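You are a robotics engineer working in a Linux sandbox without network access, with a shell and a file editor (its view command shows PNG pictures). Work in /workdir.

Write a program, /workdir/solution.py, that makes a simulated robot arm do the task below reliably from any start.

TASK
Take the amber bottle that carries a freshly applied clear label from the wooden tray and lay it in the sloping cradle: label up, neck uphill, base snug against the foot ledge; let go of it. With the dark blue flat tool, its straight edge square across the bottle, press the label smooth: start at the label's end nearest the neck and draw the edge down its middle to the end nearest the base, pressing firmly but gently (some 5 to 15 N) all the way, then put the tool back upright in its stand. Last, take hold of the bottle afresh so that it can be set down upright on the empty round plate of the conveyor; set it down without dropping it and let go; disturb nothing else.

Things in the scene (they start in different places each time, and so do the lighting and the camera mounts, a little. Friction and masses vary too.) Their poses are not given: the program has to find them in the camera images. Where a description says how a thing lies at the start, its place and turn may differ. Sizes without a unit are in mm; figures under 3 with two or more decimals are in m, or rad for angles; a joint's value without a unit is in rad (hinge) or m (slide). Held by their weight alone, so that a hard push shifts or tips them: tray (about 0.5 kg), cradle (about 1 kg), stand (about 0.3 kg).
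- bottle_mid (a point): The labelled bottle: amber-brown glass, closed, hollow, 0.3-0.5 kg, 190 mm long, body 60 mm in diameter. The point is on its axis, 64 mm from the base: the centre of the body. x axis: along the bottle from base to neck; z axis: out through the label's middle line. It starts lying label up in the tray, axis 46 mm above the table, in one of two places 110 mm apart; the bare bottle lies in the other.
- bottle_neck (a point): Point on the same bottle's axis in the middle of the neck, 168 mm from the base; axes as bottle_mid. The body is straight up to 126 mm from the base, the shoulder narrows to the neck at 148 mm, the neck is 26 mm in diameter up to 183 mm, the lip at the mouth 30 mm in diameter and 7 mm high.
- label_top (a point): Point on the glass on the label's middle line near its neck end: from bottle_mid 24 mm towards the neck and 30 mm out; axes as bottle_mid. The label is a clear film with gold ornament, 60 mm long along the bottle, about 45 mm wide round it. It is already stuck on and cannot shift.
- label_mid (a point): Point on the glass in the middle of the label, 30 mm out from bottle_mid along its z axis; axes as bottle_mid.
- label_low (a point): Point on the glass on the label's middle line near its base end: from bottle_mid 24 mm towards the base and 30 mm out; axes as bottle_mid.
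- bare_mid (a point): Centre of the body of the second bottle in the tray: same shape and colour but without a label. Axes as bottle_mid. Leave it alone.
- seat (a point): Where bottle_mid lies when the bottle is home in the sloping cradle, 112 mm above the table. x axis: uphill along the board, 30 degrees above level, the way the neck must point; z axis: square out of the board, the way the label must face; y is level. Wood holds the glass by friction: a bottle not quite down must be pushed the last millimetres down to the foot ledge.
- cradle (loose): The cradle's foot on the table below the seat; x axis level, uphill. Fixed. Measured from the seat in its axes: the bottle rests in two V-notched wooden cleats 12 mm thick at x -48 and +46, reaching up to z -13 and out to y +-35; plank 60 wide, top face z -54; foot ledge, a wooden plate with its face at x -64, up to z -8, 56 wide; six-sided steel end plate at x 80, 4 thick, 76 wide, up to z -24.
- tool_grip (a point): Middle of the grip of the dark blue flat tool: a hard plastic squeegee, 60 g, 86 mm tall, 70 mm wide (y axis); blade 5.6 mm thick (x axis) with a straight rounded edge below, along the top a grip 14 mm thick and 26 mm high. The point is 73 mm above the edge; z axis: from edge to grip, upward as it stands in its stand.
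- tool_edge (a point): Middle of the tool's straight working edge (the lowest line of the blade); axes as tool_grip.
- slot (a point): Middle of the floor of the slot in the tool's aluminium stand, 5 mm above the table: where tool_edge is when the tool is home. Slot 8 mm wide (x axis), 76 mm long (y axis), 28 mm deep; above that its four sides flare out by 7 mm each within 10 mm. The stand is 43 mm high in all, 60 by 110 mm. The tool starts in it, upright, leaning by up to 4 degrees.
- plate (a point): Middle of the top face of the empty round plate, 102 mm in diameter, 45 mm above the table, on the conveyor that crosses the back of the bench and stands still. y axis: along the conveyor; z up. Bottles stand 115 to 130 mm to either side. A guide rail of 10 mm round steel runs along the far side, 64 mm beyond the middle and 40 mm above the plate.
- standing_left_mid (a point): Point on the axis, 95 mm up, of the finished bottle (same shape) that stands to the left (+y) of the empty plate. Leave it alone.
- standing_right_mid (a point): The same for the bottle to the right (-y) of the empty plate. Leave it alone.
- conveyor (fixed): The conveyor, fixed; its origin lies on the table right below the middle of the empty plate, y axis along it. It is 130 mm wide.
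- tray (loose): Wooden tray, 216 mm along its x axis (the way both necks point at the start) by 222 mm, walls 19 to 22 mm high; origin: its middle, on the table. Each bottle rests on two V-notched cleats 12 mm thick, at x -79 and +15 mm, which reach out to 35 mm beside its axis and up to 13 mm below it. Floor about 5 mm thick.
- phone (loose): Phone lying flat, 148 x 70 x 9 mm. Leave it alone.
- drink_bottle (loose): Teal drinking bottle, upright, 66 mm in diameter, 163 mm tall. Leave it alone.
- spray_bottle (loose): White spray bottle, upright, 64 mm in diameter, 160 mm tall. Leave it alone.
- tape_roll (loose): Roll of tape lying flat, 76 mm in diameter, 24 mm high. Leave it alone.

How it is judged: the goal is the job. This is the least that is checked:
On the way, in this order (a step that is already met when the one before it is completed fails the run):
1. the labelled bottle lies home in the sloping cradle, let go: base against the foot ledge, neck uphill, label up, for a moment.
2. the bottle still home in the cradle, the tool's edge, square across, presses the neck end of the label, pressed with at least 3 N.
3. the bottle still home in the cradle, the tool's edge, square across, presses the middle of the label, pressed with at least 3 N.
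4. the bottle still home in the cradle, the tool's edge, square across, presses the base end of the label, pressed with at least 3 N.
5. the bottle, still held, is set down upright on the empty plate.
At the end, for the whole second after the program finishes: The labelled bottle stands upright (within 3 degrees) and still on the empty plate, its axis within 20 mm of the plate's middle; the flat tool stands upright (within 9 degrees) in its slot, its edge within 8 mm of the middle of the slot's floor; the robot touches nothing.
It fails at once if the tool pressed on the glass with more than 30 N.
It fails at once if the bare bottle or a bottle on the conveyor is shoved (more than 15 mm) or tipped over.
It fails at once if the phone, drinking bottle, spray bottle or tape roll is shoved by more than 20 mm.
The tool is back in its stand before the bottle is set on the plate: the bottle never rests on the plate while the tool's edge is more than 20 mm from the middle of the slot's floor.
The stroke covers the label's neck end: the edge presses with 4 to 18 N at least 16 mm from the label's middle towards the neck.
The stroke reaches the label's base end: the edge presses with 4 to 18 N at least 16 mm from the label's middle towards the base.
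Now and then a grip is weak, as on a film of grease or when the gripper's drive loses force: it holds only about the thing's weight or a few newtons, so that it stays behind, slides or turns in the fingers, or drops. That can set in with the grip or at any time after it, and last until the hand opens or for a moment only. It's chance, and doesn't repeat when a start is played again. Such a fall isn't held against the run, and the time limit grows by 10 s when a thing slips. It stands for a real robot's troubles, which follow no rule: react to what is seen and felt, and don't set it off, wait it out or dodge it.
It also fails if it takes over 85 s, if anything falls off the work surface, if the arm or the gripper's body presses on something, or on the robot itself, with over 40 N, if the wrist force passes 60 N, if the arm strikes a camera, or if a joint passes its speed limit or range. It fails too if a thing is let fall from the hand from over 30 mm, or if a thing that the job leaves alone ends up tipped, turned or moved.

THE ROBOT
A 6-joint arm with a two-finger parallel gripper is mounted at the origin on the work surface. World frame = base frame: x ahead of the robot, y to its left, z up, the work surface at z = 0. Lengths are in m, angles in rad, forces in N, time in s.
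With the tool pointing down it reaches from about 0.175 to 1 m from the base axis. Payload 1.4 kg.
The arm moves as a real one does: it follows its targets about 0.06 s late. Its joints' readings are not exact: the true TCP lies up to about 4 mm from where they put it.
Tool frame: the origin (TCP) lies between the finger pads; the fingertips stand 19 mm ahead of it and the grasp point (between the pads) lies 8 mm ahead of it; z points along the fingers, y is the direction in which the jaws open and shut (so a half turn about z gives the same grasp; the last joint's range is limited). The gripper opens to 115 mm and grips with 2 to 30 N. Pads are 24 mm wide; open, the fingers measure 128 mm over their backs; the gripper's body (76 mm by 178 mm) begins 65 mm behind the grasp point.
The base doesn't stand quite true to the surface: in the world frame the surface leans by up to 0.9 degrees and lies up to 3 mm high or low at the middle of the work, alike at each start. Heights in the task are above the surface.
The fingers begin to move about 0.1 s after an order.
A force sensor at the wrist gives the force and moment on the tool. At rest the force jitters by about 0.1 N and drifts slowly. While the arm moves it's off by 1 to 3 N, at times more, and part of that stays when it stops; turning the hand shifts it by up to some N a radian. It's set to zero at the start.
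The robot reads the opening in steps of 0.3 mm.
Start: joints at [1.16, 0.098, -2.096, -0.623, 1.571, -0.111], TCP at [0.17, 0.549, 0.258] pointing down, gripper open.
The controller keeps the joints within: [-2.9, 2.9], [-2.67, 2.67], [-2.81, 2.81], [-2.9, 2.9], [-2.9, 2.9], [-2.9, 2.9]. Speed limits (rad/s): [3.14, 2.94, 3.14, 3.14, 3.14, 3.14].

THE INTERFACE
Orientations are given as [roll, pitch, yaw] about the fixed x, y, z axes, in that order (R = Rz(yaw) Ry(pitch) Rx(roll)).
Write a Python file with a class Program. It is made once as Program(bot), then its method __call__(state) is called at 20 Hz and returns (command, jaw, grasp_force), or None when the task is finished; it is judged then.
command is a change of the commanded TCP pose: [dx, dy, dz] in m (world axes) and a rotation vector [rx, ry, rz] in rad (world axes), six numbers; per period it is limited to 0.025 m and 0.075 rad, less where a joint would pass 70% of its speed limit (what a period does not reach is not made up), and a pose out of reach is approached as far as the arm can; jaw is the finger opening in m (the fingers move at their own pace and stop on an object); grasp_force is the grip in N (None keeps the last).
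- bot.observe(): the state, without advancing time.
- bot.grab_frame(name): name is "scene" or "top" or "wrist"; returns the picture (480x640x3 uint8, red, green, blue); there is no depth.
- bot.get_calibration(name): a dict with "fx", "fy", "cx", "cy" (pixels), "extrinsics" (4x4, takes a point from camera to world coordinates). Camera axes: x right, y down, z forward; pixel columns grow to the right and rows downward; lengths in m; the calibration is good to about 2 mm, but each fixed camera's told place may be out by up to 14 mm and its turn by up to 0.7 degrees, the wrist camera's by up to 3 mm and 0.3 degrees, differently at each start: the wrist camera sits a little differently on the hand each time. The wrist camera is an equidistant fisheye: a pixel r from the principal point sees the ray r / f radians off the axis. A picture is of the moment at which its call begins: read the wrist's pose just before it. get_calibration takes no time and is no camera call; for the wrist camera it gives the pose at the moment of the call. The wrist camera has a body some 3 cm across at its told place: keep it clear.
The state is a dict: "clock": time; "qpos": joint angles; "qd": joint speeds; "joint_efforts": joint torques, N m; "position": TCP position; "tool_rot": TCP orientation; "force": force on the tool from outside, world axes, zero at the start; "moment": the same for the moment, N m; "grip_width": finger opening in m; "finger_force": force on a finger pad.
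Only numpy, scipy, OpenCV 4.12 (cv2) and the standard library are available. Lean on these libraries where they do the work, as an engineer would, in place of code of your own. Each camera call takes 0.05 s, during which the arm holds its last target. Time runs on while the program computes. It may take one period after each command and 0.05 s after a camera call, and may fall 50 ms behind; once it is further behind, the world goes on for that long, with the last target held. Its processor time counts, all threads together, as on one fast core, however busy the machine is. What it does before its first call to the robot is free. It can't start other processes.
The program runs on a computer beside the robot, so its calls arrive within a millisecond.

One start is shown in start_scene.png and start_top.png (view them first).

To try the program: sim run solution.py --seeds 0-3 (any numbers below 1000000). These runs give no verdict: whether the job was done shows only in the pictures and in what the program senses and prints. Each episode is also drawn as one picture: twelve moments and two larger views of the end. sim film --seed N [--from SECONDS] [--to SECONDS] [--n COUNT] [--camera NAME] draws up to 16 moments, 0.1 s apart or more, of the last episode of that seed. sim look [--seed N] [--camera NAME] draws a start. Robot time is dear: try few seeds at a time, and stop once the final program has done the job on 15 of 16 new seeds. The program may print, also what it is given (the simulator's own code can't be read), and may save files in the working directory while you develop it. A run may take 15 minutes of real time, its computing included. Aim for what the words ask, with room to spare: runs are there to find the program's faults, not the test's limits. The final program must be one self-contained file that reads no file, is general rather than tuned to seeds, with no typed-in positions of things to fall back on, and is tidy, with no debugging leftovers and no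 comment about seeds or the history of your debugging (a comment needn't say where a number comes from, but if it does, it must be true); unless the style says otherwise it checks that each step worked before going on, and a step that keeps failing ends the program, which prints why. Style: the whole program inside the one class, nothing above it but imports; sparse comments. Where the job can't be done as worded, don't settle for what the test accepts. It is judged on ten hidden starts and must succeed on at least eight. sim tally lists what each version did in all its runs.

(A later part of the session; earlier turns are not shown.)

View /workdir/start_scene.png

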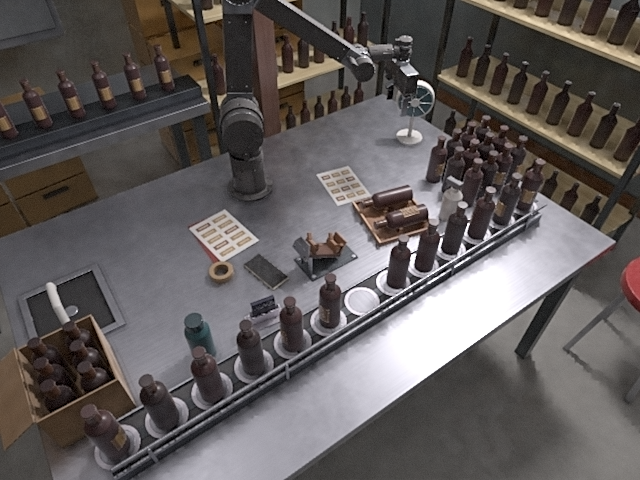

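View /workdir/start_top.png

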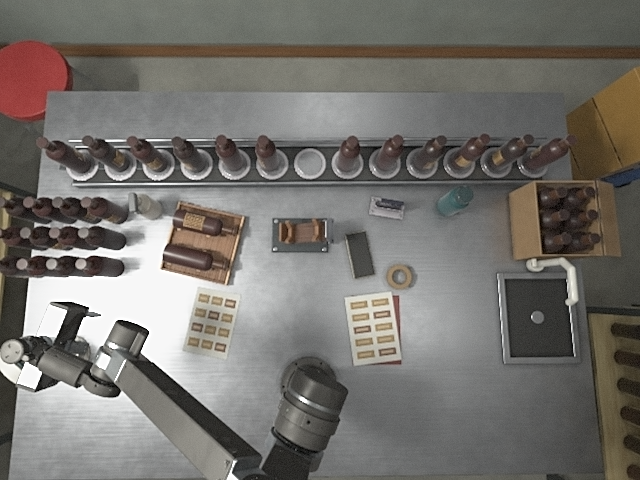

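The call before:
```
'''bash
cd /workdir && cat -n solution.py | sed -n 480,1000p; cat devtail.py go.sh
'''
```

```text
   480	        tips = self.box((-12, 12), (-finger - 2, finger + 2), (19,))
   481	
   482	        def cost(option):
   483	            T, extra = option
   484	            if not self.workable(T):
   485	                return np.inf
   486	            outside = np.abs(self.apply(np.linalg.inv(T), obstacles[:, :3])[:, None] - middles) - halves
   487	            room = (np.linalg.norm(np.maximum(outside, 0), axis=2) - obstacles[:, 3:]).min(axis=0)
   488	            room = np.r_[room, self.apply(T, tips)[:, 2].min()]
   489	            return extra + np.maximum(np.array([0.02, 0.015, 0.008, 0.008, 0.007]) - room, 0) @ (1, 1, 3, 3, 3)
   490	
   491	        best = min(options, key=cost)
   492	        self.require(cost(best) < 0.09, "there is no room for the hand")
   493	        return best[0]
   494	
   495	    def workable(self, T):
   496	        """Whether the arm has the reach and the last joint the range, with the wrist well above the bench."""
   497	        centre = T[:3, 3] - 0.193 * T[:3, 2]
   498	        swing = np.arctan2(centre[1], centre[0]) - np.arcsin(0.064 / max(np.hypot(*centre[:2]), 0.1))
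   499	        link = np.cross(T[:3, 2], (-np.sin(swing), np.cos(swing), 0))
   500	        link /= np.linalg.norm(link)
   501	        last_joint = np.arctan2(np.cross(link, T[:3, 0]) @ T[:3, 2], link @ T[:3, 0])
   502	        wrist = centre - 0.168 * link
   503	        return (max(abs(last_joint), abs(swing - self.coordinates(T)[5])) < 2.75 and T[2, 2] < -0.45
   504	                and wrist[2] > 0.14 and link[2] < 0.45 and 0.1 < np.linalg.norm(wrist - (0, 0, 0.277)) < 0.86)
   505	
   506	    def nearest_yaw(self, T):
   507	        """A yaw of the hand along the x axis of T, either way round, that the last joint reaches."""
   508	        least = np.arctan2(T[1, 3], T[0, 3]) + 2.35 - np.pi
   509	        return (self.heading(T) - least) % np.pi + least
   510	
   511	    # ---- motion ----
   512	
   513	    @property
   514	    def hand(self):
   515	        return self.pose(*self.state["position"], *self.state["tool_rot"])
   516	
   517	    def step(self, target, limit=17):
   518	        turn = Rotation.from_matrix(target[:3, :3] @ self.target[:3, :3].T).as_rotvec()
   519	        command = np.r_[target[:3, 3] - self.target[:3, 3], turn]
   520	        self.target = target
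   521	        yield command
   522	        if self.held_width:
   523	            self.require(self.state["grip_width"] > self.held_width - 0.004, "it slid out of the fingers")
   524	        self.require(np.linalg.norm(self.state["force"]) < limit, "the hand ran into something")
   525	
   526	    def move(self, *poses, speed=0.35, last=None, rest=True, limit=17):
   527	        """Passes through the poses with rounded corners and stops at the last."""
   528	        knots = np.array([self.coordinates(T) for T in (self.target, *poses)])
   529	        legs = np.diff(knots, axis=0)
   530	        speeds = [speed] * (len(poses) - 1) + [last or speed]
   531	        times = np.maximum(np.linalg.norm(legs[:, :3], axis=1) / speeds, np.linalg.norm(legs[:, 3:], axis=1) / 1.25)
   532	        times = np.r_[0, np.cumsum(np.maximum(times, np.minimum(3 * times, 0.3)) + 1e-6)]
   533	        # Smoothing over about one sway of the arm keeps it from overshooting.
   534	        window = np.convolve(np.ones(10 if rest and times[-1] > 0.3 else 5), np.ones(3))
   535	        ticks = np.arange(2 - len(window), times[-1] / self.PERIOD + len(window)) * self.PERIOD
   536	        path = np.stack([np.convolve(np.interp(ticks, times, c), window / window.sum(), "valid") for c in knots.T], 1)
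   537	        for point in path:
   538	            yield from self.step(self.from_coordinates(point), limit)
   539	        if rest:
   540	            yield from self.settle(limit)
   541	            behind = np.abs(self.coordinates(self.hand) - self.coordinates(self.target))
   542	            if behind[:3].max() > 0.008 or behind[3:].max() > 0.03:
   543	                self.target = self.hand
   544	                self.require(limit == np.inf, "the arm did not follow its path")
   545	
   546	    def view_from_above(self, T, yaw, height):
   547	        """Brings the wrist camera over a place, clear of everything on the bench, and takes a picture."""
   548	        goal = self.level(T, height, yaw) @ self.pose(-0.064, 0.011, roll=np.pi)
   549	        if self.gap(goal, self.target) < 0.08:
   550	            yield from self.move(goal)
   551	        else:
   552	            yield from self.move(self.raised(self.target, 0.235), self.raised(goal, 0.235), goal, speed=0.45)
   553	        return self.look()
   554	
   555	    def overview(self):
   556	        self.jaw = 0.115
   557	        return (yield from self.view_from_above(self.pose(self.plate[0, 3] - 0.17), 0.0, 0.42))
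   558	
   559	    def bench(self, height):
   560	        """Plane and reach for a search of the bench in front of the conveyor."""
   561	        return self.pose(self.plate[0, 3] - 0.28, 0, height), (0.2, 0.5)
   562	
   563	    def settle(self, limit=17):
   564	        for _ in range(8):
   565	            yield from self.step(self.target, limit)
   566	            if np.abs(self.state["qd"]).max() < 0.02:
   567	                break
   568	
   569	    def tare(self, limit=17):
   570	        forces = []
   571	        for _ in range(3):
   572	            yield from self.step(self.target, limit)
   573	            forces.append(self.state["force"])
   574	        self.zero = np.mean(forces, axis=0)
   575	
   576	    def comply(self, axes, velocity, wanted, limit=24):
   577	        """One period at a velocity, giving way along the axes for which a force is wanted."""
   578	        force = (self.state["force"] - self.zero) @ axes
   579	        give = [0 if w is None else np.clip(6e-5 * (f - w), -4e-4, 4e-4) for f, w in zip(force, wanted)]
   580	        yield from self.step(self.pose(*(axes @ (np.multiply(velocity, self.PERIOD) + give))) @ self.target, limit)
   581	        return (self.state["force"] - self.zero) @ axes
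   582	
   583	    def feel(self, axes, velocity, wanted, threshold, reach):
   584	        """Moves until a force opposes the motion, then takes back the lead of the target over the arm."""
   585	        speed = np.linalg.norm(velocity)
   586	        for _ in range(int(reach / speed / self.PERIOD)):
   587	            force = yield from self.comply(axes, velocity, wanted)
   588	            if -force @ velocity / speed > threshold:
   589	                yield from self.comply(axes, np.multiply(velocity, -1.5), wanted)
   590	                return
   591	        raise self.Trouble("no contact where one was expected")
   592	
   593	    # ---- geometry ----
   594	
   595	    @staticmethod
   596	    def pose(x=0.0, y=0.0, z=0.0, roll=0.0, pitch=0.0, yaw=0.0):
   597	        T = np.eye(4)
   598	        T[:3, :3] = Rotation.from_euler("xyz", [roll, pitch, yaw]).as_matrix()
   599	        T[:3, 3] = x, y, z
   600	        return T
   601	
   602	    @staticmethod
   603	    def apply(T, points):
   604	        return np.asarray(points) @ T[:3, :3].T + T[:3, 3]
   605	
   606	    @staticmethod
   607	    def box(x, y, z):
   608	        return np.array(list(product(x, y, z))) / 1000
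   609	
   610	    @staticmethod
   611	    def heading(T):
   612	        return np.arctan2(T[1, 0], T[0, 0])
   613	
   614	    @staticmethod
   615	    def roll(T):
   616	        return np.arctan2(T[2, 1], T[2, 2])
   617	
   618	    @staticmethod
   619	    def gap(A, B):
   620	        return np.linalg.norm((A - B)[:2, 3])
   621	
   622	    def level(self, T, z=None, yaw=None):
   623	        return self.pose(*T[:2, 3], T[2, 3] if z is None else z, yaw=self.heading(T) if yaw is None else yaw)
   624	
   625	    def raised(self, T, z):
   626	        return self.pose(z=max(0.0, z - T[2, 3])) @ T
   627	
   628	    def facing(self, T, direction):
   629	        """T rolled about its x axis until its z axis is nearest to the direction."""
   630	        _, y, z = np.asarray(direction) @ T[:3, :3]
   631	        return T @ self.pose(roll=np.arctan2(-y, z))
   632	
   633	    def coordinates(self, T):
   634	        """Place, lean and yaw of the hand. Paths straight in these never wind up the last joint."""
   635	        back = -T[:3, 2]
   636	        lean = np.array([-back[1], back[0], 0]) / np.sinc(np.arccos(np.clip(back[2], -1, 1)) / np.pi)
   637	        return np.r_[T[:3, 3], lean[:2], self.heading(Rotation.from_rotvec(-lean).as_matrix() @ T[:3, :3])]
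   638	
   639	    def from_coordinates(self, c):
   640	        T = self.pose(*c[:3], roll=np.pi, yaw=c[5])
   641	        T[:3, :3] = Rotation.from_rotvec([c[3], c[4], 0]).as_matrix() @ T[:3, :3]
   642	        return T
   643	
   644	    # ---- what the things look like ----
   645	
   646	    def build_models(self):
   647	        """A model lists convex parts as (corners, material, rank); a part hides those of no higher rank.
   648	        A template lists tests (material, rectangle with more of it, rectangle with less), in mm."""
   649	        turn = np.linspace(0, 2 * np.pi, 40, endpoint=False)
   650	        ring = lambda x, r: np.c_[np.full(40, x), r * np.sin(turn), r * np.cos(turn)] / 1000
   651	        body = np.vstack([ring(*p) for p in ((-64, 30.2), (62, 30.2), (70, 27.5), (78, 21))])
   652	        arc = np.linspace(-0.8, 0.8, 9)
   653	        arc = np.r_[arc, arc[::-1]]
   654	        self.GLASS = dict(parts=[(body, "glass", 1), (np.vstack([ring(84, 13), ring(126, 14)]), None, 1)])
   655	        self.BOTTLE = dict(self.GLASS, label=0.0304 * np.c_[np.repeat([1, -1], 9), np.sin(arc), np.cos(arc)])
   656	
   657	        wood = [np.array([(x + dx, side * y, z) for dx in (-6, 6)
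   658	                          for y, z in ((29.4, -13), (35, -18.6), (12, -30.4), (18, -36))]) / 1000
   659	                for x in (-48, 46) for side in (-1, 1)]
   660	        wood += [self.box((-72, -64), (-28, 28), (-54, -8)), self.box((-64, 78), (-30, 30), (-60, -54))]
   661	        sloped = lambda corners: self.apply(self.pose(pitch=-self.SLOPE), corners)
   662	        self.CRADLE = dict(parts=[(sloped(p), "wood", 1) for p in wood] + [
   663	            (sloped(self.box((74, 82), (-38, 38), (-70, -24))), None, 1),
   664	            (self.box((-85, 95), (-55, 55), (-112, -106)), "any", 0)])
   665	
   666	        top = (self.box((-6.5, 6.5), (-34, 34), (12.5, 13)), "blue", 2)
   667	        grip, blade = self.box((-7, 7), (-35, 35), (-13, 13)), self.box((-2.8, 2.8), (-35, 35), (-73, -13))
   668	        self.TOOL = dict(parts=[top, (grip, None, 1), (blade, None, 1)])
   669	        self.BLADE = dict(parts=[top, (grip, None, 1), (blade, "any", 1)])
   670	        self.STAND = dict(parts=[(self.box((-29.5, 29.5), (-54.3, 54.3), (-1, 0)), "any", 1)])
   671	        self.PLATE = dict(parts=[(ring(0, 51)[:, [1, 2, 0]], "light", 1)])
   672	
   673	        label, front, rear, behind = (-26, 26, -16, 16), (36, 64, -24, 24), (-60, -36, -24, 24), (-82, -69, -24, 24)
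   674	        self.LABEL_TESTS = [("gold", label, front), ("gold", label, rear)]
   675	        self.GLASS_TESTS = [("glass", part, (*part[:2], s * 35, s * 48)) for part in (front, rear) for s in (-1, 1)]
   676	        self.GLASS_TESTS += [("glass", rear, behind), ("glass", (64, 78, -16, 16), behind),
   677	                             ("wood", (90, 120, -9, 9), (-120, -90, -9, 9))]
   678	        self.CRADLE_TESTS = [("wood", (*x, -25, 25), (*x, s * 40, s * 55)) for x in ((-50, 10), (10, 75)) for s in (-1, 1)]
   679	        self.CRADLE_TESTS += [("wood", (-55, -30, -25, 25), (-85, -68, -25, 25)),
   680	                              ("wood", (50, 75, -25, 25), (95, 110, -25, 25))]
   681	        self.GRIP_TESTS = [("blue", (-6, 6, -32, 32), (s * 16, s * 28, -32, 32)) for s in (-1, 1)]
   682	        self.GRIP_TESTS += [("blue", (-6, 6, s * 12, s * 32), (-6, 6, s * 44, s * 58)) for s in (-1, 1)]
   683	        self.GRIP_TESTS += [("plain", (-16, 16, -36, 36), None)]
   684	        self.RIM_TESTS = [("light", (a * 24, a * 33, b * 24, b * 33), (a * 39, a * 47, b * 42, b * 60))
   685	                          for a in (-1, 1) for b in (-1, 1)]
   686	        self.GAP_TESTS = [(kind, (-30, 30, -30, 30), (-30, 40, s * 100, s * 145))
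   687	                          for kind in ("plain", "light") for s in (-1, 1)]
   688	        self.TEAL_TESTS = [("teal", (-28, 28, -28, 28), None)]
   689	
   690	    def hidden_by(self, model, T, other, place):
   691	        relative = np.linalg.inv(T) @ place
   692	        return dict(model, parts=model["parts"] + [(self.apply(relative, p), None, 9) for p, _, _ in other["parts"]])
   693	
   694	    # ---- vision ----
   695	
   696	    def look(self, camera="wrist"):
   697	        self.state = self.bot.observe()
   698	        cal = dict(self.bot.get_calibration(camera))
   699	        if camera == "wrist":
   700	            cal["extrinsics"] = self.pose(*(-self.camera_error * self.hand[:3, 1])) @ cal["extrinsics"]
   701	        return self.develop(self.bot.grab_frame(camera), cal, camera == "wrist")
   702	
   703	    @staticmethod
   704	    def develop(image, cal, fisheye):
   705	        """Splits a picture into white-balanced redness, yellowness and log brightness."""
   706	        r, g, b = cv2.split(cv2.GaussianBlur(image.astype(np.float32), (0, 0), 0.8) + 4)
   707	        tint = np.stack([(c[:400:8, ::8] / g[:400:8, ::8]).ravel() for c in (r, b)], 1)
   708	        tint = np.median(tint[(np.abs(tint - 1) < 0.12).all(1)], axis=0)
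   709	        level = 0.5 * g + 0.3 * np.median(g[:400:8, ::8])
   710	        layers = cv2.merge([(r / tint[0] - g) / level, (g - b / tint[1]) / level, cv2.log(g)])
   711	        return SimpleNamespace(image=image, cal=cal, fisheye=fisheye, layers=layers,
   712	                               eye=cal["extrinsics"][:3, 3], to_camera=np.linalg.inv(cal["extrinsics"]))
   713	
   714	    def project(self, view, points):
   715	        p = self.apply(view.to_camera, points)
   716	        r = np.hypot(p[..., 0], p[..., 1]) + 1e-9
   717	        scale = np.arctan2(r, p[..., 2]) / r if view.fisheye else 1 / p[..., 2]
   718	        k = view.cal
   719	        return p[..., :2] * scale[..., None] * (k["fx"], k["fy"]) + (k["cx"], k["cy"])
   720	
   721	    @staticmethod
   722	    def sample(view, pixels):
   723	        return cv2.remap(view.layers, pixels.astype(np.float32), None, cv2.INTER_LINEAR,
   724	                         borderMode=cv2.BORDER_REPLICATE)
   725	
   726	    @staticmethod
   727	    def shade(layers, kind):
   728	        """How much each pixel looks like a material; a clear difference is about 1."""
   729	        red, yellow, light = layers[..., 0], layers[..., 1], layers[..., 2]
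   730	        if kind == "wood":
   731	            return np.clip(red + yellow, 0, 0.6) / 0.4
   732	        if kind == "gold":
   733	            return np.clip(yellow, 0, 0.45) / 0.25
   734	        if kind == "glass":
   735	            return np.clip(red - 1.5 * np.abs(yellow), 0, 0.3) / 0.18
   736	        if kind == "blue":
   737	            return np.clip(np.minimum(red + 0.05, 0) - yellow, 0, 0.3) / 0.25 - light / 0.8
   738	        if kind == "plain":
   739	            return 1 - np.clip(np.abs(red), 0, 0.3) / 0.15
   740	        if kind == "teal":
   741	            return np.clip(-red, 0, 0.3) / 0.3
   742	        return light / 0.5
   743	
   744	    def search(self, view, plane, reach, step, tests, angles, avoid=()):
   745	        """Score (at most 1) and pose of a template's best match in the given plane."""
   746	        u, v = (np.arange(-r, r + step / 2, step) for r in reach)
   747	        corners = lambda r: np.array([(r[0], r[2]), (r[1], r[2]), (r[1], r[3]), (r[0], r[3])]) / 1000 / step
   748	        size = 1 + int(max(np.linalg.norm(corners(r), axis=1).max() for t in tests for r in t[1:] if r))
   749	        pad = lambda w: w[0] + step * np.arange(-size, len(w) + size)
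   750	        grid = self.apply(plane, np.stack(np.broadcast_arrays(pad(u)[None], pad(v)[:, None], 0.0), -1))
   751	        layers = self.sample(view, self.project(view, grid))
   752	        maps = {t[0]: self.shade(layers, t[0]).astype(np.float32) for t in tests}
   753	        places = grid[size:-size, size:-size, :2]
   754	        barred = sum(np.linalg.norm(places - T[:2, 3], axis=2) < radius for T, radius in avoid)
   755	
   756	        def kernel(rect, turn):
   757	            if rect is None:
   758	                return 0
   759	            mask = np.zeros((2 * size + 1,) * 2, np.uint8)
   760	            cv2.fillPoly(mask, [np.int32(16 * (corners(rect) @ turn.T + size))], 1, shift=4)
   761	            return mask / np.float32(mask.sum())
   762	
   763	        best = (-np.inf, None)
   764	        for angle in np.radians(angles):
   765	            turn = self.pose(yaw=angle)[:2, :2]
   766	            score = np.zeros(places.shape[:2]) - barred
   767	            for kind, more, less in tests:
   768	                contrast = cv2.matchTemplate(maps[kind], kernel(more, turn) - kernel(less, turn), cv2.TM_CCORR)
   769	                score += (1 - np.exp(-2 * np.maximum(contrast, -0.3))) / len(tests)
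   770	            _, peak, _, (i, j) = cv2.minMaxLoc(score)
   771	            if peak > best[0]:
   772	                best = peak, plane @ self.pose(u[i], v[j], yaw=angle)
   773	        return best
   774	
   775	    def outline(self, view, model, T):
   776	        """Visible outline of a model: points, points a little further along it, and materials."""
   777	        def flat(points):
   778	            p = self.apply(view.to_camera @ T, points)
   779	            return np.float32(1000 * p[:, :2] / np.maximum(p[:, 2:], 0.01))
   780	
   781	        hulls = [(p[cv2.convexHull(flat(p), returnPoints=False)[:, 0]], kind, rank) for p, kind, rank in model["parts"]]
   782	        loops = hulls + ([(model["label"], "gold", 2)] if "label" in model else [])
   783	        points, ahead, kinds = [], [], []
   784	        for n, (loop, kind, rank) in enumerate(loops):
   785	            if kind is None:
   786	                continue
   787	            if cv2.contourArea(flat(loop), oriented=True) < 0:
   788	                loop = loop[::-1]
   789	            loop = np.vstack([loop, loop[:1]])
   790	            path = np.r_[0, np.cumsum(np.linalg.norm(np.diff(loop, axis=0), axis=1))]
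   791	            s = np.arange(0.001, path[-1] - 0.001, 0.002 if path[-1] < 0.2 else 0.003)
   792	            p, q = (np.stack([np.interp(t, path, c) for c in loop.T], 1) for t in (s, s + 0.0005))
   793	            covers = [flat(h) for m, (h, _, r) in enumerate(hulls) if m != n and r >= rank]
   794	            seen = np.array([all(cv2.pointPolygonTest(c, xy, True) < -3 for c in covers) for xy in flat(p).tolist()])
   795	            if kind == "gold":
   796	                seen &= self.faces(view, T, p)
   797	            pixels = self.project(view, self.apply(T, p))
   798	            above_hand = pixels[:, 1] < 405 - 3.5e-4 * (pixels[:, 0] - 320) ** 2
   799	            seen &= above_hand & (pixels > 4).all(1) & (pixels[:, 0] < 635)
   800	            points.append(p[seen])
   801	            ahead.append(q[seen])
   802	            kinds += [kind] * seen.sum()
   803	        return np.vstack(points), np.vstack(ahead), np.array(kinds)
   804	
   805	    def faces(self, view, T, points):
   806	        """Which points on the bottle's body are turned to the camera."""
   807	        ray = self.apply(np.linalg.inv(T), view.eye) - points
   808	        return (ray[..., 1:] * points[..., 1:]).sum(-1) > 0.3 * 0.03 * np.linalg.norm(ray, axis=-1)
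   809	
   810	    def edges(self, view, model, T, window):
   811	        """Looks across the model's outline for the strongest edge of the right material."""
   812	        points, ahead, kinds = self.outline(view, model, T)
   813	        if len(points) < 10:
   814	            return None
   815	        pixels = self.project(view, self.apply(T, points))
   816	        along = self.project(view, self.apply(T, ahead)) - pixels
   817	        normals = along[:, ::-1] * (1, -1) / np.linalg.norm(along, axis=1, keepdims=True)
   818	        offsets = np.arange(-window - 8, window + 8.1, 0.5)
   819	        layers = self.sample(view, pixels[:, None] + offsets[:, None] * normals[:, None])
   820	        band = lambda p, a, b: np.mean([p[:, 16 + k:len(offsets) - 16 + k] for k in range(a, b + 1)], axis=0)
   821	        drop = lambda p: band(p, -3, -1) - band(p, 1, 3)
   822	        strength = np.zeros((len(points), len(offsets) - 32))
   823	        for kind in set(kinds):
   824	            rows = kinds == kind
   825	            profile = self.shade(layers[rows], kind)
   826	            if kind == "glass":
   827	                # The rim mirrors its surroundings: take any sharp edge with glass on its inner side only.
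   828	                inside = band(profile, -16, -6)
   829	                gate = np.clip(2 * inside, 0, 1) * np.clip(1 - band(profile, 2, 8) / (inside + 0.05), 0, 1)
   830	                strength[rows] = gate * (0.3 + 4 * np.linalg.norm(drop(layers[rows]) * (1.5, 1.5, 1), axis=2))
   831	            else:
   832	                strength[rows] = 6 * np.abs(drop(profile)) if kind == "any" else 2 * drop(profile)
   833	        shifts = offsets[16:-16]
   834	        pick = np.argmax(strength * (1 - 0.4 * (shifts / window) ** 2), axis=1)
   835	        return SimpleNamespace(view=view, points=points, normals=normals, offset=shifts[pick], strength=strength,
   836	                               target=pixels + shifts[pick, None] * normals,
   837	                               weight=np.clip(strength[np.arange(len(pick)), pick] / 0.3, 0, 1),
   838	                               trust=np.where(kinds == "gold", 1.5, np.where(kinds == "glass", 0.7, 1)),
   839	                               lengthwise=np.argmax(np.abs(ahead - points), axis=1) == 0)
   840	
   841	    def fit(self, views, model, start, spread, window=14):
   842	        """Pose that lays the model's outline on the edges seen, and the share of the outline that agrees.
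   843	        spread is the expected error of the start along and about its own axes, in mm and degrees."""
   844	        spread = np.array(spread) * np.repeat([0.001, np.pi / 180], 3)
   845	        placed = lambda x: start @ self.pose(*(x * spread))
   846	
   847	        def misses(x):
   848	            T = placed(x)
   849	            return np.concatenate([((self.project(e.view, self.apply(T, e.points)) - e.target) * e.normals).sum(1)
   850	                                   for e in found])
   851	
   852	        def cost(x):
   853	            miss = misses(x)
   854	            return np.r_[0.25 * trust * weight * miss / np.sqrt(1 + (2.5 * miss / width) ** 2), x]
   855	
   856	        x = np.zeros(6)
   857	        for width in (window, 6, 4, 3):
   858	            found = [e for e in (self.edges(v, model, placed(x), width) for v in views) if e]
   859	            if not found:
   860	                return start, 0.0
   861	            weight = np.concatenate([e.weight for e in found])
   862	            trust = np.concatenate([e.trust for e in found])
   863	            if width == window:
   864	                x = self.best_shift(found, np.stack([misses(d) - misses(x) for d in np.eye(6)]))
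   865	            else:
   866	                x = least_squares(cost, x, max_nfev=6).x
   867	        good = (np.abs(misses(x)) < 2) & (weight > 0.4)
   868	        lengthwise = np.concatenate([e.lengthwise for e in found])
   869	        return placed(x), min(good[rows].sum() / max(rows.sum(), 4) for rows in (lengthwise, ~lengthwise))
   870	
   871	    @staticmethod
   872	    def best_shift(found, slopes):
   873	        """Slides and turns the outline as a whole, so that no single false edge can capture it."""
   874	        strength = np.clip(np.vstack([e.strength for e in found]), 0, 1).astype(np.float32)
   875	        strength = cv2.GaussianBlur(np.pad(strength, ((0, 0), (6, 6))), (7, 1), 1.5)
   876	        middle = strength.shape[1] // 2
   877	        axes = [np.zeros(1)] * 6
   878	        for n, most in ((0, 12), (1, 12), (5, 6)):
   879	            sweep = max(np.abs(slopes[n]).max(), 1e-6)
   880	            reach = min(2.5 * sweep, middle / 2 - 3)
   881	            axes[n] = np.linspace(-1, 1, 2 * min(int(reach) + 1, most) + 1) * reach / sweep
   882	        shifts = np.stack(np.meshgrid(*axes), -1).reshape(-1, 6)
   883	        columns = np.clip(np.rint(2 * shifts @ slopes).astype(int) + middle, 0, 2 * middle)
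   884	        score = strength[np.arange(len(strength)), columns].mean(1)
   885	        return shifts[np.argmax(score - 0.006 * (shifts ** 2).sum(1))]
   886	
   887	    def best_fit(self, views, model, starts, spread, window=14, enough=0.85):
   888	        best = starts[0], 0.0
   889	        for start in starts:
   890	            T, agree = self.fit(views, model, start, spread, window)
   891	            if agree > 1.1 * best[1]:
   892	                best = T, agree
   893	            if best[1] > enough:
   894	                break
   895	        return best
   896	
   897	    def fit_bottle(self, views, starts, spread=(8, 8, 6, 10, 4, 5)):
   898	        """Fits the bottle wherever its label may be."""
   899	        starts = [self.facing(S, views[0].eye - S[:3, 3]) for S in starts]
   900	        T, _ = self.best_fit(views, self.GLASS, starts, spread, 20)
   901	        rolls = np.radians(np.arange(-180, 180, 4))
   902	        skin = 0.03 * np.stack(np.broadcast_arrays(np.linspace(-0.7, 0.7, 7), -np.sin(rolls)[:, None],
   903	                                                   np.cos(rolls)[:, None]), -1)
   904	        gold = sum(((self.shade(self.sample(v, self.project(v, self.apply(T, skin))), "gold") - 0.45)
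   905	                    * self.faces(v, T, skin)).mean(1) for v in views)
   906	        covered = np.cos(rolls[:, None] - rolls) > np.cos(0.8)
   907	        roll = rolls[np.argmax(covered @ gold - 0.01 * np.cos(rolls))]
   908	        return self.fit(views, self.BOTTLE, T @ self.pose(roll=roll), spread, 8)


import pickle, time, os, sys
Base = Program
class Program(Base):
    def __init__(s, bot):
        s.log=[]; s.fits=[]; s.views=[]; s.tag=time.time_ns(); s.out=[]
        super().__init__(bot)
    def say(s,*a): s.out.append(' '.join(map(str,a)))
    def d(s,T): return np.r_[T[:3,3]*1000,Rotation.from_matrix(T[:3,:3]).as_euler('xyz',degrees=True)].round(1).tolist()
    def probe(s):
        g=s.job; o={}
        while g is not None and g.gi_frame:
            L=g.gi_frame.f_locals
            if g.gi_code.co_name=='stroke' and 'axes' in L: o=dict(edge=L['edge'](),axes=L['axes'])
            g=g.gi_yieldfrom
        return o
    def choose(s,options,opening,ob):
        T=super().choose(options,opening,ob); s.say('%.1f'%s.state['clock'],'choose',s.d(T)); return T
    def where(s):
        f=sys._getframe(2)
        while f: yield f.f_code.co_name; f=f.f_back
    def stack(s):
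        g=s.job; n=[]
        while g is not None and g.gi_frame: n.append('%s:%d'%(g.gi_code.co_name,g.gi_frame.f_lineno)); g=g.gi_yieldfrom
        return n
    def __call__(s, st):
        try: r=super().__call__(st)
        except Exception:
            import traceback; traceback.print_exc(file=sys.stdout); r=None
        s.log.append(dict(st,target=s.target,stack=s.stack(),zero=getattr(s,'zero',np.zeros(3)),jaw=s.jaw,**s.probe()))
        if r is None or np.linalg.norm(st['force'])>16 or (st['clock']>84 and len(s.log)%20==0):
            pickle.dump(dict(log=s.log,fits=s.fits,views=s.views,out=s.out),open('data/r_%d.pkl'%s.tag,'wb'))
            if r is None: print('tag',s.tag)
        elif hasattr(s,'inject'): r=s.inject(st,r)
        return r
    def look(s,camera='wrist'):
        v=super().look(camera); v.n=len(s.views); s.views.append((v.image,v.cal,v.fisheye,s.state)); return v
    def search(s,view,*a,**k):
        r=super().search(view,*a,**k); s.say('%.1f'%s.state['clock'],'search',view.n,round(r[0],2),s.d(r[1])); return r
    def fit(s,views,model,T0,*a,**k):
        r=super().fit(views,model,T0,*a,**k)
        name=[n for n,m in vars(s).items() if m is model]; name=name[0] if name else '?'
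        name=name if name!='?' else 'BOTTLE' if 'label' in model else 'CRADLE'
        s.fits.append((name,[v.n for v in views],T0,r[0],r[1],s.state['clock'],model,[g for g in s.where()]))
        s.say('%.1f'%s.state['clock'],sys._getframe(1).f_code.co_name,name,views[0].n,s.d(r[0]),'d',s.d(np.linalg.inv(T0)@r[0]),'q',round(r[1],2)); return r
#!/bin/bash
cat solution.py devtail.py $2 > dev.py; sim run dev.py --seeds $1
```

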